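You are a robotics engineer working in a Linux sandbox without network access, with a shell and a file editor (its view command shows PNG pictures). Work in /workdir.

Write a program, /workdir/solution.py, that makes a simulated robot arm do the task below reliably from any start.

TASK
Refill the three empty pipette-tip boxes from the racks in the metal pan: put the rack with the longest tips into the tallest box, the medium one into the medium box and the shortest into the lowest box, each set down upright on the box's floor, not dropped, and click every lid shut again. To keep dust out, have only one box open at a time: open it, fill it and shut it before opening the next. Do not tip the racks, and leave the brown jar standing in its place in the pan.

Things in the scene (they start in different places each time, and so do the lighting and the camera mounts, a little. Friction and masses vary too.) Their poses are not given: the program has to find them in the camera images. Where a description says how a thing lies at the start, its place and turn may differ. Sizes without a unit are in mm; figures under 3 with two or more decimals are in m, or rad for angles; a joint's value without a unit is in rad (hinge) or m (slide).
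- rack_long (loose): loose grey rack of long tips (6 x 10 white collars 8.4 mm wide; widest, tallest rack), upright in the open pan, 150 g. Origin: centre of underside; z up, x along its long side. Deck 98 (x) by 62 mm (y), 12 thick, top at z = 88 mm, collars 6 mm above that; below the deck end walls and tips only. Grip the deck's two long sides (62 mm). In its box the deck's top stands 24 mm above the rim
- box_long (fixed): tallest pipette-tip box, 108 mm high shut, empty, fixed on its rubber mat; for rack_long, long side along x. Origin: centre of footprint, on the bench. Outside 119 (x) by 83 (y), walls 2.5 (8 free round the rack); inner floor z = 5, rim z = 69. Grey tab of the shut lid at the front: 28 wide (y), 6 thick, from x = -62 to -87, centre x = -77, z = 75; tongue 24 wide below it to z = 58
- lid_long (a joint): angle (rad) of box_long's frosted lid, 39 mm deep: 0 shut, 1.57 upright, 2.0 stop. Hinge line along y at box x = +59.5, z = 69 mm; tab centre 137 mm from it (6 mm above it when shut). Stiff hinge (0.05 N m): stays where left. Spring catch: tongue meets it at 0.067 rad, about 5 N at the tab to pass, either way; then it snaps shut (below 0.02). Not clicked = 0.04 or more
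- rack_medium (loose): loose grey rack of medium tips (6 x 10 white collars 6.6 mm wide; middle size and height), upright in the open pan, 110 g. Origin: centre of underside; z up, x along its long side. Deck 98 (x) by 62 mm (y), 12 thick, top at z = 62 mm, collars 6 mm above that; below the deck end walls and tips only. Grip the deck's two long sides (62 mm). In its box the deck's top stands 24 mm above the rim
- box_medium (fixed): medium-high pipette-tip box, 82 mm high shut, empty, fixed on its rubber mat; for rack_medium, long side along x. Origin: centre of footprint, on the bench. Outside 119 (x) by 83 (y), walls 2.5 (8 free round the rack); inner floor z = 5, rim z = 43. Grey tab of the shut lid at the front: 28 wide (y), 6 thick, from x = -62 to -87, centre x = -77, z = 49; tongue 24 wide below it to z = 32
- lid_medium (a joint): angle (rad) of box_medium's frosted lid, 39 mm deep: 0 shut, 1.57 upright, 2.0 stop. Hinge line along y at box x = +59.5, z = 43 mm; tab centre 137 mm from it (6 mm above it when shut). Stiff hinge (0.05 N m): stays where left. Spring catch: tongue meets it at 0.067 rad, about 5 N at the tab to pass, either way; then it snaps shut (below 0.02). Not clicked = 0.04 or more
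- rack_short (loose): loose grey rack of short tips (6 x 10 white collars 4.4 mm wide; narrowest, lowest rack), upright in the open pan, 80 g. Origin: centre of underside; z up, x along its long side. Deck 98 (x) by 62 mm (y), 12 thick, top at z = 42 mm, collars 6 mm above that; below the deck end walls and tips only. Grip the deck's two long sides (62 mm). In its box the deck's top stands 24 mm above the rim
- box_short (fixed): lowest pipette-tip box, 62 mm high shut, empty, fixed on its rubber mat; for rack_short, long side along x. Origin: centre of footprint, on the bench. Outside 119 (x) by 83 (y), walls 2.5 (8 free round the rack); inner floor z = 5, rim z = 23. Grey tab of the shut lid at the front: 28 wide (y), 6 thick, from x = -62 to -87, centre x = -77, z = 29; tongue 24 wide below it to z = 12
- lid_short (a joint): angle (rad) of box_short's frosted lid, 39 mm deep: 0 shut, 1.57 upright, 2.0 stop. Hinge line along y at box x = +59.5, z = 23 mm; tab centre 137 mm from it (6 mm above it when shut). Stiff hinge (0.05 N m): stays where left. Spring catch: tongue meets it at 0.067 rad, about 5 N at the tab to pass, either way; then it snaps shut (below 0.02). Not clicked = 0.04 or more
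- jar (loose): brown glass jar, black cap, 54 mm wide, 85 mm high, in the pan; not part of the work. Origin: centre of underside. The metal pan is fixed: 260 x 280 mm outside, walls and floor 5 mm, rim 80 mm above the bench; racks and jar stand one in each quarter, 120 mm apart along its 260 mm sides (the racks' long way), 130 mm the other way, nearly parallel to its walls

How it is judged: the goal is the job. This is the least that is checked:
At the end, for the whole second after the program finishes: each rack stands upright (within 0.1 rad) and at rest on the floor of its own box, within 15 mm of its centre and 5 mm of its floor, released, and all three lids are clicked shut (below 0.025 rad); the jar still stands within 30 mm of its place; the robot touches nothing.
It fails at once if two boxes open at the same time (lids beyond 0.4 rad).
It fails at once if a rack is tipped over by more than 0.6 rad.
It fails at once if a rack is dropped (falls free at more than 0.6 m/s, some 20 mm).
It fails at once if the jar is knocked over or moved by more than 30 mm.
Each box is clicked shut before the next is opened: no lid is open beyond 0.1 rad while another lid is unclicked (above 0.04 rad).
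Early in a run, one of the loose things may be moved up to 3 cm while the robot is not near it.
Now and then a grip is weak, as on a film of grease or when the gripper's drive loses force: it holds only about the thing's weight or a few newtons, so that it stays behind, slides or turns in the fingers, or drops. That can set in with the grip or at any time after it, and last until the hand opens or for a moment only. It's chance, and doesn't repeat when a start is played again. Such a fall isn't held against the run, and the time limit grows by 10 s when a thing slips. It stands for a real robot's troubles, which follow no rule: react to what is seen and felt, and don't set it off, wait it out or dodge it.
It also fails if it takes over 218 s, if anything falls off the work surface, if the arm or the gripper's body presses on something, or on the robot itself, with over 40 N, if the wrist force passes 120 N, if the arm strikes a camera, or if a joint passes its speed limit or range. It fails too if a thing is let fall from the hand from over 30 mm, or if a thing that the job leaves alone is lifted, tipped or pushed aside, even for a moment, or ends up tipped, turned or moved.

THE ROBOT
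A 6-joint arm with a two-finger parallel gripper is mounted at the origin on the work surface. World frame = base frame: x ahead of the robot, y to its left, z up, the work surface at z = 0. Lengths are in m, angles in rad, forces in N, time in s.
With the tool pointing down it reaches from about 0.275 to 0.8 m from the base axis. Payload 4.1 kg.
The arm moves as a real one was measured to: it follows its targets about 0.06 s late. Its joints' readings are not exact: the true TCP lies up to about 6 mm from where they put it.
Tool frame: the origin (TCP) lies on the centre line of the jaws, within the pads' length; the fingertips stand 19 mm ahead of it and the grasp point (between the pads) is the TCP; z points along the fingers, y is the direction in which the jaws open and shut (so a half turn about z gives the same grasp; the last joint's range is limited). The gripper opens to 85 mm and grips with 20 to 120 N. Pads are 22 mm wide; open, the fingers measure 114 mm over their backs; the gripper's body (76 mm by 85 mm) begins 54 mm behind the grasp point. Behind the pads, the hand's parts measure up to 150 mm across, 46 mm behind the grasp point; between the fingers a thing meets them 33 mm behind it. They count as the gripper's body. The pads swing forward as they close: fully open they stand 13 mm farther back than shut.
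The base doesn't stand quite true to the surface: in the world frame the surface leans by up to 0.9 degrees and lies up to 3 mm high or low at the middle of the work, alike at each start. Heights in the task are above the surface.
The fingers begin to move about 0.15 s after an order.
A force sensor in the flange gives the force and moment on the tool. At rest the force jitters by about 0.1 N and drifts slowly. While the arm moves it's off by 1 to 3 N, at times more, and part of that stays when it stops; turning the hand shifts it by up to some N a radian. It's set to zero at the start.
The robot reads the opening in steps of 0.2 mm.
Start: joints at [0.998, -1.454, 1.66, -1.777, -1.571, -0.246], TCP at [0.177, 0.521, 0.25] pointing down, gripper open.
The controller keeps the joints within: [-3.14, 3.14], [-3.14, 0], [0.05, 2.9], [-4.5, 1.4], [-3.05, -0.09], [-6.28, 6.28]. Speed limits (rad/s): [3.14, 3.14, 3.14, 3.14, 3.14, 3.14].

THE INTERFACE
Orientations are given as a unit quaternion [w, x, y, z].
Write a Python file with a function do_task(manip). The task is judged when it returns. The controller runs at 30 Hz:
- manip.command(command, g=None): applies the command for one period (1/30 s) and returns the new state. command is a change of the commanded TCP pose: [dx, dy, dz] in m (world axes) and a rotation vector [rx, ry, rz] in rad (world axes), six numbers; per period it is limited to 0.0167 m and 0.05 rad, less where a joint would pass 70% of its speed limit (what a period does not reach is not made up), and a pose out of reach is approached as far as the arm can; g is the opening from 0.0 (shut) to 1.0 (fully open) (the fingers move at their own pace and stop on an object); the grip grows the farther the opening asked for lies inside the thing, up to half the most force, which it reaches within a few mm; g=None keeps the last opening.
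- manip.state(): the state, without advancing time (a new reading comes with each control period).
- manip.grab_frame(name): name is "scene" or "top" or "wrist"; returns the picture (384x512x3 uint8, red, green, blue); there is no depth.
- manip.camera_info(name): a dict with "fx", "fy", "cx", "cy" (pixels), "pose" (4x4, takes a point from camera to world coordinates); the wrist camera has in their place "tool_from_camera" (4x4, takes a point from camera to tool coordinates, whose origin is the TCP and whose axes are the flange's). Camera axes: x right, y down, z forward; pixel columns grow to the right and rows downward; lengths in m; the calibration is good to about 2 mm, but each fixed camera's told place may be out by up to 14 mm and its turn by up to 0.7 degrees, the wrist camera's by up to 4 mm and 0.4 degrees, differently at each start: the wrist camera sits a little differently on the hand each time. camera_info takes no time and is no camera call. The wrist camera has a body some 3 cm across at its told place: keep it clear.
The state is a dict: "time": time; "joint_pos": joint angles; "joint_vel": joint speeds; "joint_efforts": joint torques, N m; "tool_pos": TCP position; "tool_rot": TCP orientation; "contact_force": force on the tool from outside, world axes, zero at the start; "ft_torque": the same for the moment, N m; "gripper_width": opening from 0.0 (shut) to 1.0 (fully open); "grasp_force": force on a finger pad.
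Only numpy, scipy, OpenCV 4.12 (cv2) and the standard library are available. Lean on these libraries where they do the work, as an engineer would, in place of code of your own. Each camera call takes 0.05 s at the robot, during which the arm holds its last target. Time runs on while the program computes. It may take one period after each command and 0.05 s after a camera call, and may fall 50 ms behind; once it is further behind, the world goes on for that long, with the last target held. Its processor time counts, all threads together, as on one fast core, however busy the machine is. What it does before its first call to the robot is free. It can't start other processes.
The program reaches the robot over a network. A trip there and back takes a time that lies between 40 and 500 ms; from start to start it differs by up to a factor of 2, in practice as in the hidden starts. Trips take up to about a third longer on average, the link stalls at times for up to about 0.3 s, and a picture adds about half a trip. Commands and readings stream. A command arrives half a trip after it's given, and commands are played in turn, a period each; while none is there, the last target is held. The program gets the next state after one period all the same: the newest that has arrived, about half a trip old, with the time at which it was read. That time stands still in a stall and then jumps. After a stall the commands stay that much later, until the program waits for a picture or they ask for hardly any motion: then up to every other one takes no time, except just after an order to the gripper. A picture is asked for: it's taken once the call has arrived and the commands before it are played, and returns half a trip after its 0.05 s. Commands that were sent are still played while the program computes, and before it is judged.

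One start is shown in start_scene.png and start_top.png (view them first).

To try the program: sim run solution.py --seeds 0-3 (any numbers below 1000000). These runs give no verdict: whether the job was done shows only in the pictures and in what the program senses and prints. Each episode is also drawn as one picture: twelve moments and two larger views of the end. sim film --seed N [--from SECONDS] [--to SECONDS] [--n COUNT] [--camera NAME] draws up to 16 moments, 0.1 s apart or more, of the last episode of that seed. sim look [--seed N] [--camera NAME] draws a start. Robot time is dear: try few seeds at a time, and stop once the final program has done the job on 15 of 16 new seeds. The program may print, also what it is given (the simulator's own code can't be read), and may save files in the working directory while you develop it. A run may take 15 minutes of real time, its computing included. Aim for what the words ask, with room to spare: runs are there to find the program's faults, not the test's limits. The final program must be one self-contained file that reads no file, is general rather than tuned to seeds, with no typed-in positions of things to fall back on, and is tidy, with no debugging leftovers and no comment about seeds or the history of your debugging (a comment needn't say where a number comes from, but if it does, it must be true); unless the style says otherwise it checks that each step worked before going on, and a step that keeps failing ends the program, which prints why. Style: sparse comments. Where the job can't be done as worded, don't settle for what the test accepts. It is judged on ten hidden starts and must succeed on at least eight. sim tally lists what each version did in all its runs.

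View /workdir/start_scene.png

View /workdir/start_top.png

```bash
cd /workdir; ls -la; sim --help; sim run --help; sim look --help; sim film --help; nproc; python3 -c "import numpy, scipy, cv2; print(numpy.__version__, scipy.__version__, cv2.__version__)"; pip list 2>/dev/null
```

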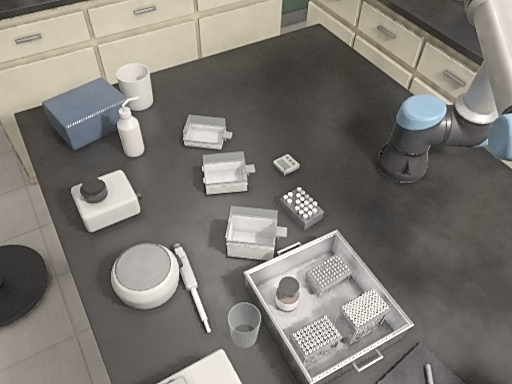

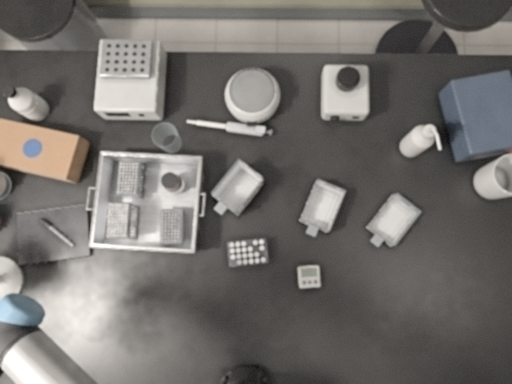

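```text
total 548
drwxr-xr-x  3 agent agent   4096 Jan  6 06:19 .
drwxr-xr-x 23 root  root    4096 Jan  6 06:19 ..
drwxr-xr-x  2 agent agent   4096 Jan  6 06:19 pics
-rw-r--r--  1 agent agent 295277 Jan  1  1970 start_scene.png
-rw-r--r--  1 agent agent 247343 Jan  1  1970 start_top.png
usage: sim [-h] {run,look,film,tally} ...

positional arguments:
  {run,look,film,tally}

options:
  -h, --help            show this help message and exit
usage: sim run [-h] [--seeds SEEDS] [--film] program

positional arguments:
  program

options:
  -h, --help     show this help message and exit
  --seeds SEEDS
  --film
usage: sim look [-h] [--seed SEED] [--camera CAMERA]

options:
  -h, --help       show this help message and exit
  --seed SEED
  --camera CAMERA
usage: sim film [-h] [--seed SEED] [--from START] [--to STOP] [--n N]
                [--camera CAMERA]

options:
  -h, --help       show this help message and exit
  --seed SEED
  --from START
  --to STOP
  --n N
  --camera CAMERA
4
2.3.5 1.16.1 4.12.0
```

```bash
cd /workdir; for s in 1 2 3 4 5 6; do sim look --seed $s --camera top; done; sim look --seed 1 --camera wrist; sim look --seed 1; ls pics; sim tally
```

```text
picture: /workdir/pics/look_1.png
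picture: /workdir/pics/look_2.png
picture: /workdir/pics/look_3.png
picture: /workdir/pics/look_4.png
picture: /workdir/pics/look_5.png
picture: /workdir/pics/look_6.png
picture: /workdir/pics/look_7.png
picture: /workdir/pics/look_8.png
look_1.png
look_2.png
look_3.png
look_4.png
look_5.png
look_6.png
look_7.png
look_8.png
no runs yet
```

```bash
cd /workdir; python3 -c "
import cv2,numpy as np
im=[cv2.imread(f'pics/look_{i}.png') for i in range(1,9)]
print([i.shape for i in im])
im=[cv2.resize(i,(640,480)) for i in im]
cv2.imwrite('m.png',np.vstack([np.hstack(im[:3]),np.hstack(im[3:6]),np.hstack(im[6:]+[im[0]*0])]))"
```

View /workdir/m.png

```text
[(384, 512, 3), (384, 512, 3), (384, 512, 3), (384, 512, 3), (384, 512, 3), (384, 512, 3), (384, 512, 3), (384, 512, 3)]
```

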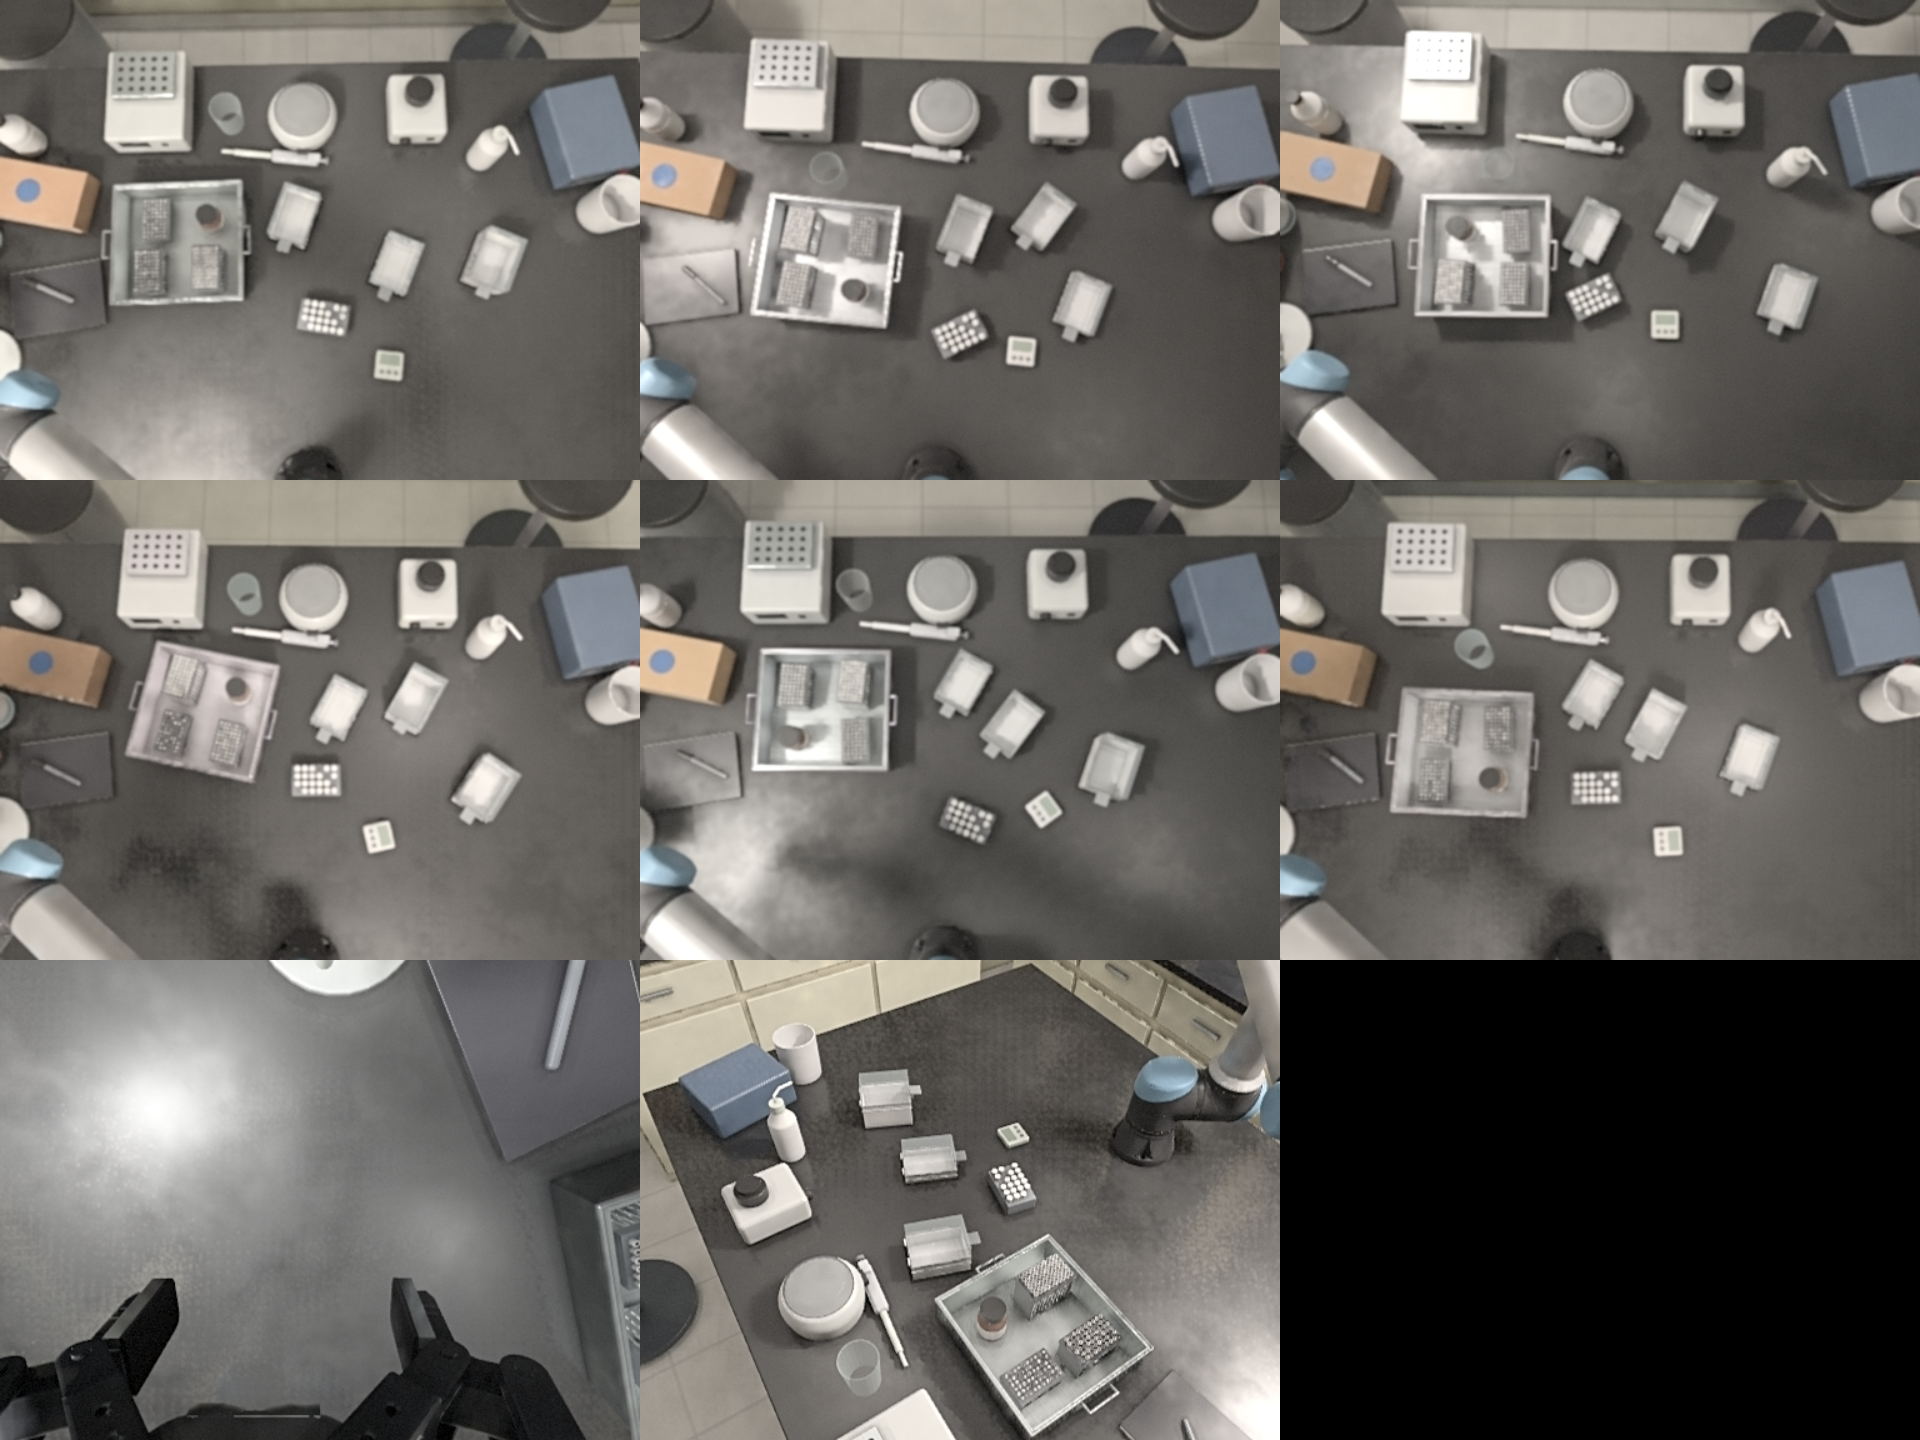

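```bash
cd /workdir; mkdir -p data; cat > e0.py <<'E'
import numpy as np, pickle, time
def do_task(m):
    np.set_printoptions(precision=4,suppress=True)
    print(m.state())
    d={}
    for n in ("scene","top","wrist"):
        print(n,m.camera_info(n)); d[n]=(m.camera_info(n),m.grab_frame(n)); print(m.state()['time'])
    for i in range(40):
        s=m.command([0,0,0.003 if i<10 else 0,0,0,0]); print(round(s['time'],3),s['tool_pos'],s['contact_force'])
    pickle.dump(d,open('data/e0.pkl','wb'))
E
sim run e0.py --seeds 1; ls data pics
```

```text
seed 1: ran (3.58 s)
  peaks (forces smoothed over 0.04 s; joint_speed as a share of its limit): {'wrist_N': 1.32, 'joint_speed': 0.07}
  printed:
    {'time': 0.0, 'joint_pos': array([ 0.9979, -1.4535,  1.66  , -1.7773, -1.5708, -0.2461]), 'joint_vel': array([-0.0006,  0.0006, -0.0028,  0.0002,  0.0037,  0.0029]), 'joint_efforts': array([ -0.1373, -28.0844, -22.6499,  -2.5183,  -0.0063,   0.0043]), 'tool_pos': array([0.1765, 0.5209, 0.2503]), 'tool_rot': array([-0.    ,  0.8127,  0.5827,  0.    ]), 'contact_force': array([0., 0., 0.]), 'ft_torque': array([0.0148, 0.0099, 0.0056]), 'grasp_force': 0.0, 'gripper_width': 1.0001405152224825}
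    scene {'fx': 443.0415693697042, 'fy': 443.0415693697042, 'cx': 252.6221728818751, 'cy': 195.98479028549045, 'pose': array([[-0.8484,  0.4123, -0.3319,  0.9095],
           [ 0.5292,  0.6753, -0.5138,  0.5647],
           [ 0.0123, -0.6116, -0.7911,  0.9743],
           [ 0.    ,  0.    ,  0.    ,  1.    ]])}
    0.2167
    top {'fx': 419.0218334886075, 'fy': 419.0218334886075, 'cx': 262.7303927359467, 'cy': 193.26133401664399, 'pose': array([[-0.0197, -0.9865,  0.1626,  0.33  ],
           [-0.9997,  0.022 ,  0.0124, -0.0529],
           [-0.0158, -0.1623, -0.9866,  1.2147],
           [ 0.    ,  0.    ,  0.    ,  1.    ]])}
    0.4667
    wrist {'fx': 299.3434509548995, 'fy': 299.3434509548995, 'cx': 261.7013449912074, 'cy': 190.99571984074856, 'tool_from_camera': array([[ 0.0004, -0.9452, -0.3265,  0.0844],
           [ 1.    ,  0.0007, -0.001 ,  0.0152],
           [ 0.0011, -0.3265,  0.9452, -0.124 ],
           [ 0.    ,  0.    ,  0.    ,  1.    ]])}
    0.7333
    0.767 [0.1765 0.5209 0.2503] [0.1008 0.1165 0.0752]
    0.842 [0.1765 0.5209 0.2503] [ 0.1445 -0.0135  0.1282]
    0.875 [0.1765 0.5209 0.2503] [-0.1452 -0.0549 -0.0203]
    0.917 [0.1765 0.5209 0.2503] [ 0.0431 -0.1215  0.0521]
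    0.95 [0.1765 0.5209 0.2503] [ 0.0554 -0.0923 -0.03  ]
    0.967 [0.1765 0.5208 0.2504] [ 0.0413  0.141  -1.2042]
    0.983 [0.1765 0.5208 0.2508] [ 0.1013  0.0198 -2.0233]
    1.017 [0.1764 0.5207 0.2526] [ 0.0924 -0.3735 -0.9324]
    1.083 [0.1765 0.5208 0.2585] [-0.3115  0.317   0.118 ]
    1.117 [0.1766 0.5209 0.2613] [-0.0726  0.0996  0.4635]
    1.15 [0.1766 0.5209 0.2636] [-0.3632 -0.0005 -1.4863]
    1.167 [0.1765 0.5209 0.2649] [-0.4813  0.0553 -1.2605]
    1.2 [0.1765 0.5208 0.2677] [-0.0009  0.2741 -0.5652]
    1.25 [0.1765 0.5209 0.2722] [ 0.2197  0.1411 -0.0712]
    1.283 [0.1765 0.5209 0.2753] [0.2939 0.5052 0.0307]
    1.308 [0.1766 0.5209 0.2775] [-0.2451  0.4637  1.0391]
    1.342 [0.1766 0.521  0.2797] [ 0.4273 -0.0322  2.3368]
    1.383 [0.1766 0.5211 0.2807] [0.1754 0.2427 0.6557]
    1.417 [0.1766 0.521  0.2806] [ 0.1698  0.055  -0.0821]
    1.433 [0.1766 0.521  0.2806] [ 0.4846  0.2933 -0.3466]
    1.467 [0.1766 0.5209 0.2804] [ 0.1508  0.2681 -0.1931]
    1.508 [0.1766 0.5209 0.2804] [0.0061 0.0836 0.1546]
    1.542 [0.1765 0.5209 0.2803] [0.1799 0.1508 0.033 ]
    1.55 [0.1765 0.5209 0.2804] [ 0.2429 -0.0074  0.0882]
    1.583 [0.1766 0.5209 0.2803] [-0.0171 -0.0254  0.104 ]
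    1.65 [0.1765 0.5209 0.2803] [0.089  0.1749 0.0794]
    1.683 [0.1765 0.5209 0.2803] [ 0.0414 -0.0248  0.0456]
    1.717 [0.1765 0.5209 0.2803] [0.1393 0.0887 0.1207]
    1.742 [0.1766 0.5209 0.2803] [ 0.0297 -0.0499  0.0372]
    1.767 [0.1766 0.5209 0.2803] [0.2334 0.0904 0.0334]
    1.8 [0.1765 0.5209 0.2803] [ 0.1028 -0.0382  0.2306]
    1.833 [0.1765 0.5209 0.2803] [ 0.0435 -0.056  -0.1225]
    1.867 [0.1765 0.5209 0.2803] [-0.091   0.2773  0.0777]
    1.917 [0.1766 0.5209 0.2803] [-0.0684  0.1176 -0.1619]
    1.95 [0.1766 0.5209 0.2803] [ 0.1437  0.1081 -0.0158]
    1.983 [0.1766 0.5209 0.2803] [0.1024 0.0744 0.0338]
    2.017 [0.1765 0.5209 0.2803] [0.1132 0.1877 0.1389]
    2.05 [0.1765 0.5209 0.2803] [0.1661 0.2378 0.154 ]
    2.067 [0.1766 0.5209 0.2803] [-0.1356  0.1651  0.0444]
    2.083 [0.1765 0.5209 0.2803] [0.1725 0.1998 0.0422]
seed 1 drawn, picture: /workdir/pics/film_1_1.png
1 run
data:
e0.pkl

pics:
film_1_1.png
look_1.png
look_2.png
look_3.png
look_4.png
look_5.png
look_6.png
look_7.png
look_8.png
```

```bash
cd /workdir; cat > t1.py <<'E'
import numpy as np, cv2, pickle
d=pickle.load(open('data/e0.pkl','rb'))
def rect(img,ci,z,res=0.002):
    xs=np.arange(0.2,0.9,res); ys=np.arange(-0.6,0.6,res)
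    X,Y=np.meshgrid(xs,ys)
    P=np.stack([X,Y,X*0+z],-1); T=ci['pose']
    c=(P-T[:3,3])@T[:3,:3]
    u=ci['fx']*c[...,0]/c[...,2]+ci['cx']; v=ci['fy']*c[...,1]/c[...,2]+ci['cy']
    return cv2.remap(img,u.astype('f4'),v.astype('f4'),cv2.INTER_LINEAR),xs,ys
def tmpl(yaw,res=0.002):
    g=np.arange(-55,56)*res; X,Y=np.meshgrid(g,g)
    x=np.cos(yaw)*X+np.sin(yaw)*Y; y=-np.sin(yaw)*X+np.cos(yaw)*Y
    body=(abs(x)<.061)&(abs(y)<.044); tab=(x<0)&(x>-.087)&(abs(y)<.014)
    m=((abs(x)<.08)&(abs(y)<.066))|((x<0)&(x>-.1)&(abs(y)<.045))
    return cv2.GaussianBlur((body|tab).astype('f4'),(0,0),1.5),m.astype('f4')
ci=d['top'][0]
ims=[d['top'][1]]+[cv2.imread(f'pics/look_{i}.png') for i in range(2,7)]+[cv2.imread('start_top.png')]
out=[]
import time
for im in ims:
    t0=time.process_time()
    r,xs,ys=rect(im,ci,0.055); g=cv2.cvtColor(r,cv2.COLOR_RGB2GRAY).astype('f4')
    yaws=np.arange(-np.pi,np.pi,0.13)
    S=np.array([cv2.matchTemplate(g,t,cv2.TM_CCOEFF_NORMED,mask=m) for t,m in map(tmpl,yaws)])
    S=np.nan_to_num(S,posinf=0,neginf=0)
    b=S.max(0);a=S.argmax(0)
    print(time.process_time()-t0)
    for k in range(6):
        i,j=np.unravel_index(b.argmax(),b.shape)
        print('  ',round(b[i,j],2),round(xs[j+55],3),round(ys[i+55],3),round(yaws[a[i,j]],2))
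        cv2.putText(r,str(k),(j+55,i+55),0,.6,(0,0,255),2)
        cv2.circle(b,(j,i),45,0,-1)
    out.append(r)
cv2.imwrite('m.png',np.hstack(out[:5]))
E
python3 t1.py
```

View /workdir/m.png

```text
1.004843851
   0.96 0.472 -0.19 -0.41
   0.95 0.588 0.04 -0.28
   0.87 0.474 -0.408 -0.41
   0.75 0.486 0.258 -3.01
   0.74 0.732 -0.414 -1.06
   0.69 0.788 -0.244 1.54
0.9410446460000002
   0.96 0.38 -0.284 -0.41
   0.94 0.578 -0.21 -0.67
   0.92 0.556 -0.03 -0.41
   0.71 0.712 -0.452 -1.19
   0.68 0.324 -0.006 -1.19
   0.68 0.788 -0.246 1.54
0.926570983
   0.94 0.394 -0.426 -0.41
   0.93 0.578 -0.216 -0.54
   0.91 0.552 0.0 -0.41
   0.68 0.692 -0.47 -1.32
   0.67 0.406 -0.002 1.93
   0.61 0.52 0.22 -0.02
0.9390186009999999
   0.96 0.556 -0.062 -0.54
   0.93 0.368 -0.382 -0.67
   0.88 0.576 -0.24 -0.54
   0.79 0.784 -0.27 1.41
   0.71 0.71 -0.416 -0.93
   0.67 0.386 -0.006 -1.58
0.9115771299999995
   0.95 0.614 -0.028 -0.54
   0.94 0.516 -0.136 -0.67
   0.82 0.418 -0.352 -0.41
   0.7 0.686 -0.444 -1.06
   0.62 0.638 0.24 3.1
   0.61 0.452 0.302 -1.32
0.9151715860000005
   0.96 0.59 -0.004 -0.54
   0.96 0.438 -0.35 -0.41
   0.91 0.516 -0.144 -0.54
   0.76 0.788 -0.252 1.54
   0.72 0.724 -0.398 -0.93
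   0.65 0.37 -0.004 -1.58
0.8770288109999997
   0.95 0.484 -0.204 -0.41
   0.95 0.442 -0.398 -0.67
   0.91 0.544 0.032 -0.67
   0.77 0.782 -0.274 1.54
   0.74 0.666 -0.486 -1.32
   0.66 0.366 0.014 -1.45
```

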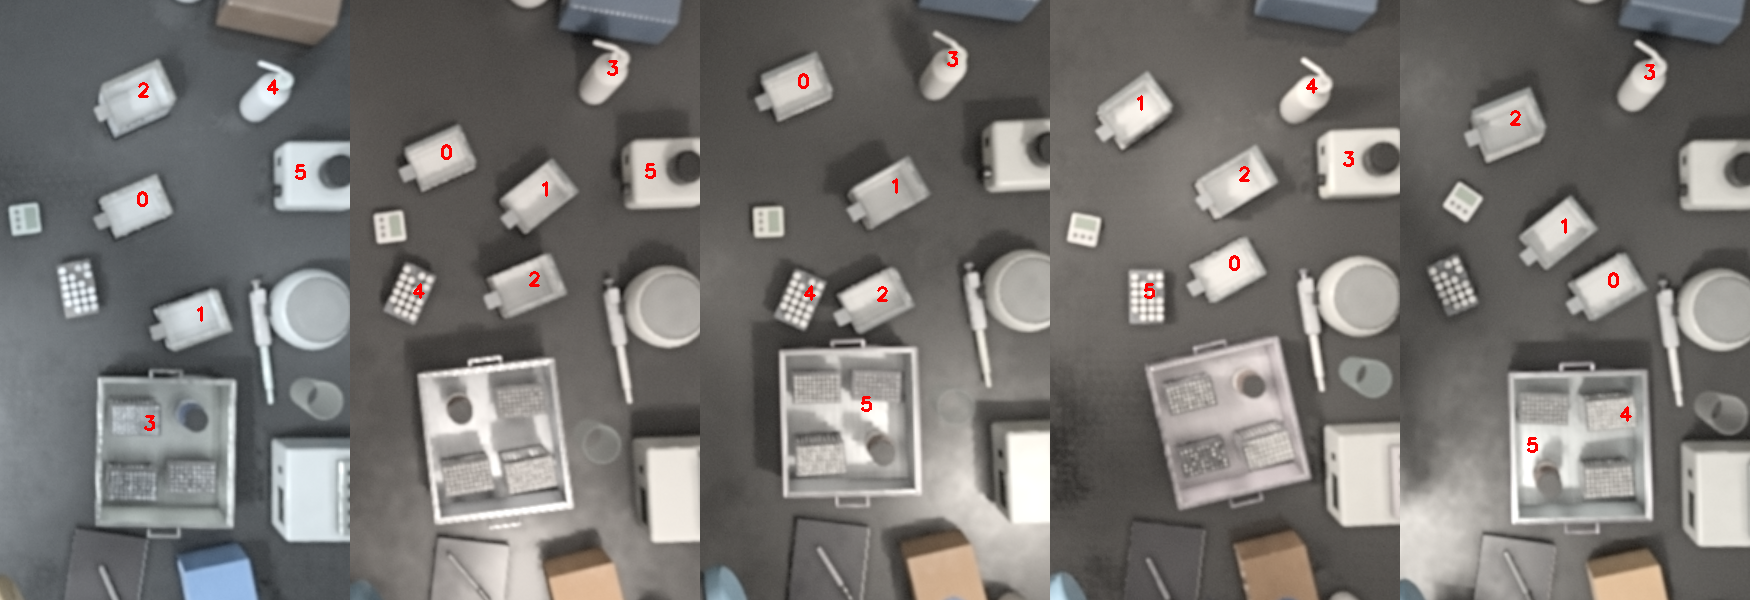

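```bash
cd /workdir; cat > base.py <<'E'
import numpy as np, cv2, pickle, time
from scipy.spatial.transform import Rotation as Rot
DT=1/30
def rz(a): return Rot.from_rotvec([0,0,a]).as_matrix()
def down(yaw,pitch=0.):
    return rz(yaw)@Rot.from_rotvec([0,pitch,0]).as_matrix()@np.diag([-1.,1,-1])
def quat(q): return Rot.from_quat([q[1],q[2],q[3],q[0]]).as_matrix()
class Arm:
    def __init__(s,m):
        s.m=m; s.s=m.state(); s.p=np.array(s.s['tool_pos']); R=quat(s.s['tool_rot']); s.R=R
        s.yaw=np.arctan2(-R[1,0],-R[0,0]); s.pitch=0.; s.log=[]
        s.ci=m.camera_info('wrist')
    def step(s,p,yaw,pitch,g=None):
        R=down(yaw,pitch)
        s.s=s.m.command(np.r_[p-s.p,Rot.from_matrix(R@s.R.T).as_rotvec()],g)
        s.p,s.R,s.yaw,s.pitch=np.array(p),R,yaw,pitch
        s.log.append((s.s,s.p,yaw,pitch))
    def move(s,p,yaw=None,pitch=0.,v=.3,g=None):
        p=np.array(p,float); yaw=s.yaw if yaw is None else yaw
        p0,y0,t0=s.p,s.yaw,s.pitch
        d=np.linalg.norm(p-p0); a=np.hypot(yaw-y0,pitch-t0)
        T=max(1.57*d/v,1.57*a/1.35,np.sqrt(5*d/1.2),np.sqrt(5*a/5),.1); n=int(np.ceil(T/DT))
        for i in range(1,n+1):
            u=.5-.5*np.cos(np.pi*i/n); s.step(p0+u*(p-p0),y0+u*(yaw-y0),t0+u*(pitch-t0),g)
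    def wait(s,t,g=None):
        for i in range(int(round(t/DT))): s.step(s.p,s.yaw,s.pitch,g)
    def look(s):
        s.wait(.2); im=s.m.grab_frame('wrist'); s.wait(DT); st=s.s
        T=np.eye(4); T[:3,:3]=quat(st['tool_rot']); T[:3,3]=st['tool_pos']
        return dict(im=im,T=T,st=st,p=s.p,R=s.R)
def rect(img,ci,z,res=0.003):
    xs=np.arange(0.1,0.95,res); ys=np.arange(-0.7,0.7,res)
    X,Y=np.meshgrid(xs,ys)
    P=np.stack([X,Y,X*0+z],-1); T=ci['pose']
    c=(P-T[:3,3])@T[:3,:3]
    u=ci['fx']*c[...,0]/c[...,2]+ci['cx']; v=ci['fy']*c[...,1]/c[...,2]+ci['cy']
    return cv2.remap(cv2.cvtColor(img,cv2.COLOR_RGB2GRAY).astype('f4'),u.astype('f4'),v.astype('f4'),cv2.INTER_LINEAR,borderMode=cv2.BORDER_REPLICATE),xs,ys
def match(img,ci,z,shape,half,yaws,n,res=.003):
    g,xs,ys=rect(img,ci,z,res); k=int(half/res); q=np.arange(-k,k+1)*res; X,Y=np.meshgrid(q,q); S=[]
    for yaw in yaws:
        t,m=shape(np.cos(yaw)*X+np.sin(yaw)*Y,-np.sin(yaw)*X+np.cos(yaw)*Y)
        S.append(cv2.matchTemplate(g,cv2.GaussianBlur(t.astype('f4'),(0,0),1),cv2.TM_CCOEFF_NORMED,mask=m.astype('f4')))
    S=np.nan_to_num(np.array(S),posinf=0,neginf=0); b=S.max(0); a=S.argmax(0); out=[]
    for _ in range(n):
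        i,j=np.unravel_index(b.argmax(),b.shape); out.append((xs[j+k],ys[i+k],yaws[a[i,j]],b[i,j])); cv2.circle(b,(j,i),30,0,-1)
    return np.array(out)
def boxshape(x,y):
    return ((abs(x)<.061)&(abs(y)<.044))|((x<0)&(x>-.087)&(abs(y)<.014)),((abs(x)<.08)&(abs(y)<.066))|((x<0)&(x>-.1)&(abs(y)<.045))
def panshape(x,y):
    d=np.maximum(abs(x)-.13,abs(y)-.14)
    return (d<0),(d>-.012)&(d<.016)
E
cat > e1.py <<'E'
exec(open('/workdir/base.py').read())
def do_task(m):
    np.set_printoptions(precision=4,suppress=True)
    a=Arm(m); d={n:(m.camera_info(n),m.grab_frame(n)) for n in ('top','scene','wrist')}
    ci,im=d['top']
    B=match(im,ci,.055,boxshape,.11,np.arange(-1.3,.7,.08),3); P=match(im,ci,.08,panshape,.2,np.arange(-.5,.5,.04),1)[0]
    print(B,P,a.yaw); d['B']=B; d['P']=P; V=d['pan']=[]; 
    def at(o,x,y,z): return np.r_[o[:2],0]+rz(o[2])@[x,y,z]
    a.move(at(P,0,0,.27),P[2]-np.pi/2); V.append(a.look())
    a.move(at(P,0,0,.27),P[2]); V.append(a.look())
    for x,y in((-.06,.065),(.06,.065),(.06,-.065),(-.06,-.065)):
        a.move(at(P,x,y,.17),P[2]); V.append(a.look())
    a.move(a.p+[0,0,.05])
    V=d['box']=[]
    for b in B[np.argsort(-B[:,1])]:
        a.move(at(b,-.08,0,.2),b[2]); V.append(a.look())
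        a.move(at(b,.03,0,.2),b[2]); V.append(a.look())
        a.move(at(b,-.08,0,.15),b[2]); V.append(a.look())
        a.move(at(b,-.08,0,.2),b[2])
    d['log']=a.log
    for v in d['pan']+d['box']: print(v['T'][:3,3]-v['p'],Rot.from_matrix(v['T'][:3,:3]@v['R'].T).as_rotvec(),v['st']['contact_force'],v['st']['joint_pos'][5])
    pickle.dump(d,open('data/e1_%d.pkl'%int(abs(B[0,0]*1000)),'wb'))
E
python3 - <<'E'
exec(open('/workdir/base.py').read())
d=pickle.load(open('data/e0.pkl','rb'));ci=d['top'][0]
for im in [d['top'][1]]+[cv2.imread(f'pics/look_{i}.png') for i in range(2,7)]+[cv2.imread('start_top.png')]:
    t=time.process_time();print(match(im,ci,.08,panshape,.2,np.arange(-.5,.5,.04),2).round(2).tolist(),time.process_time()-t)
E
cat base.py > r.py; tail -n +2 e1.py >> r.py; sim run r.py --seeds 1-2; ls data
```

```text
[[0.53, 0.3, 0.02, 0.61], [0.46, -0.29, -0.46, 0.49]] 0.3310218239999999
[[0.49, 0.31, -0.1, 0.39], [0.54, -0.13, -0.5, 0.34]] 0.3035461850000001
[[0.5, 0.24, -0.02, 0.48], [0.63, 0.09, -0.18, 0.36]] 0.319403157
[[0.55, 0.24, -0.22, 0.87], [0.54, -0.16, -0.5, 0.42]] 0.30612871600000013
[[0.32, -0.4, -0.38, 0.42], [0.56, 0.28, -0.1, 0.4]] 0.3057868159999999
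[[0.46, 0.28, -0.06, 0.64], [0.48, -0.06, -0.5, 0.37]] 0.295358867
[[0.5, 0.28, -0.1, 0.68], [0.43, -0.28, -0.5, 0.39]] 0.29837864199999986
seed 1: ran (27.92 s, 0.8 s of it while the program computed)
  peaks (forces smoothed over 0.04 s; joint_speed as a share of its limit): {'wrist_N': 3.53, 'joint_speed': 0.42}
  printed:
    [[ 0.472  -0.19   -0.42    0.9644]
     [ 0.589   0.038  -0.34    0.9613]
     [ 0.475  -0.409  -0.42    0.8752]] [0.526  0.296  0.02   0.6106] -1.8976006535945762
    [0. 0. 0.] [ 0. -0.  0.] [ 0.797   1.4592 -0.095 ] -1.302132
    [0. 0. 0.] [ 0. -0.  0.] [-0.5138  7.4833 -0.0896] -2.8729560000000003
    [-0.  0.  0.] [ 0.     -0.      0.0001] [0.2593 7.2743 0.5178] -2.7328200000000002
    [ 0. -0.  0.] [ 0. -0. -0.] [-0.1469  7.428  -0.0979] -2.803092
    [-0. -0. -0.] [-0.  0. -0.] [-0.2198  7.463   0.1149] -2.99886
    [-0. -0.  0.] [0. 0. 0.] [ 0.0299  7.3703 -0.1781] -2.964816
    [-0. -0. -0.] [ 0.  0. -0.] [ 1.1609  6.7456 -0.1401] -2.9381880000000002
    [ 0. -0. -0.] [-0.  0.  0.] [0.8686 6.1719 0.0013] -2.974884
    [ 0. -0.  0.] [-0. -0. -0.] [0.8588 5.9056 0.343 ] -2.938176
    [ 0. -0.  0.] [0. 0. 0.] [1.0761 6.2337 0.135 ] -3.415128
    [0. 0. 0.] [ 0.     -0.0001  0.    ] [ 0.8639  5.8028 -0.1521] -3.35772
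    [-0. -0.  0.] [ 0.  0. -0.] [ 1.3708  5.6696 -0.2201] -3.415104
    [ 0. -0.  0.] [-0. -0.  0.] [1.156  6.3517 0.3507] -3.72
    [ 0.  0. -0.] [0. 0. 0.] [1.045  6.2168 0.0479] -3.625188
    [-0.  0. -0.] [ 0.  0. -0.] [1.5436 6.0703 0.1539] -3.719976
seed 2: ran (26.75 s, 0.79 s of it while the program computed)
  peaks (forces smoothed over 0.04 s; joint_speed as a share of its limit): {'wrist_N': 4.19, 'joint_speed': 0.42}
  printed:
    [[ 0.406  -0.316  -0.42    0.9574]
     [ 0.604  -0.232  -0.66    0.9349]
     [ 0.574  -0.049  -0.34    0.9068]] [ 0.496   0.257  -0.1     0.4034] -1.8975886535037272
    [ 0. -0.  0.] [0. 0. 0.] [-0.0653  0.1598 -0.0455] -1.235028
    [-0.  0.  0.] [-0.      0.0001  0.    ] [-0.9255  1.7653 -0.4113] -2.805756
    [0. 0. 0.] [0. 0. 0.] [-1.2532  1.9338  0.0362] -2.650296
    [-0.  0. -0.] [-0.0001  0.0001  0.    ] [-1.0878  2.0837  0.0428] -2.7392760000000003
    [ 0. -0.  0.] [ 0.  0. -0.] [-0.9465  2.2121 -0.0524] -2.947668
    [0. 0. 0.] [ 0. -0. -0.] [-0.7417  2.1515  0.1668] -2.896272
    [0. 0. 0.] [-0.      0.0001  0.    ] [-1.0799  2.3481  0.1164] -3.1181520000000003
    [0. 0. 0.] [0.     0.0001 0.0001] [-0.8134  2.1238 -0.0167] -3.122556
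    [ 0. -0.  0.] [-0.  0. -0.] [-0.3735  1.825  -0.0875] -3.118128
    [ 0. -0.  0.] [ 0.  0. -0.] [-0.2017  1.9898 -0.1018] -3.0446880000000003
    [0. 0. 0.] [0.     0.0001 0.    ] [-0.3304  2.2151 -0.0702] -3.060744
    [0. 0. 0.] [-0.  0.  0.] [-0.3311  1.611  -0.1102] -3.044712
    [ 0. -0.  0.] [-0.  0. -0.] [-0.2118  2.2187  0.1581] -3.7381800000000003
    [ 0.  0. -0.] [ 0.0001  0.0001 -0.    ] [-0.9539  2.0679  0.052 ] -3.61878
    [-0. -0.  0.] [ 0.      0.0001 -0.0001] [-0.3899  1.8116  0.1325] -3.73812
seed 1 drawn, picture: /workdir/pics/film_3_1.png
seed 2 drawn, picture: /workdir/pics/film_3_2.png
2 run
e0.pkl
e1_406.pkl
e1_472.pkl
```

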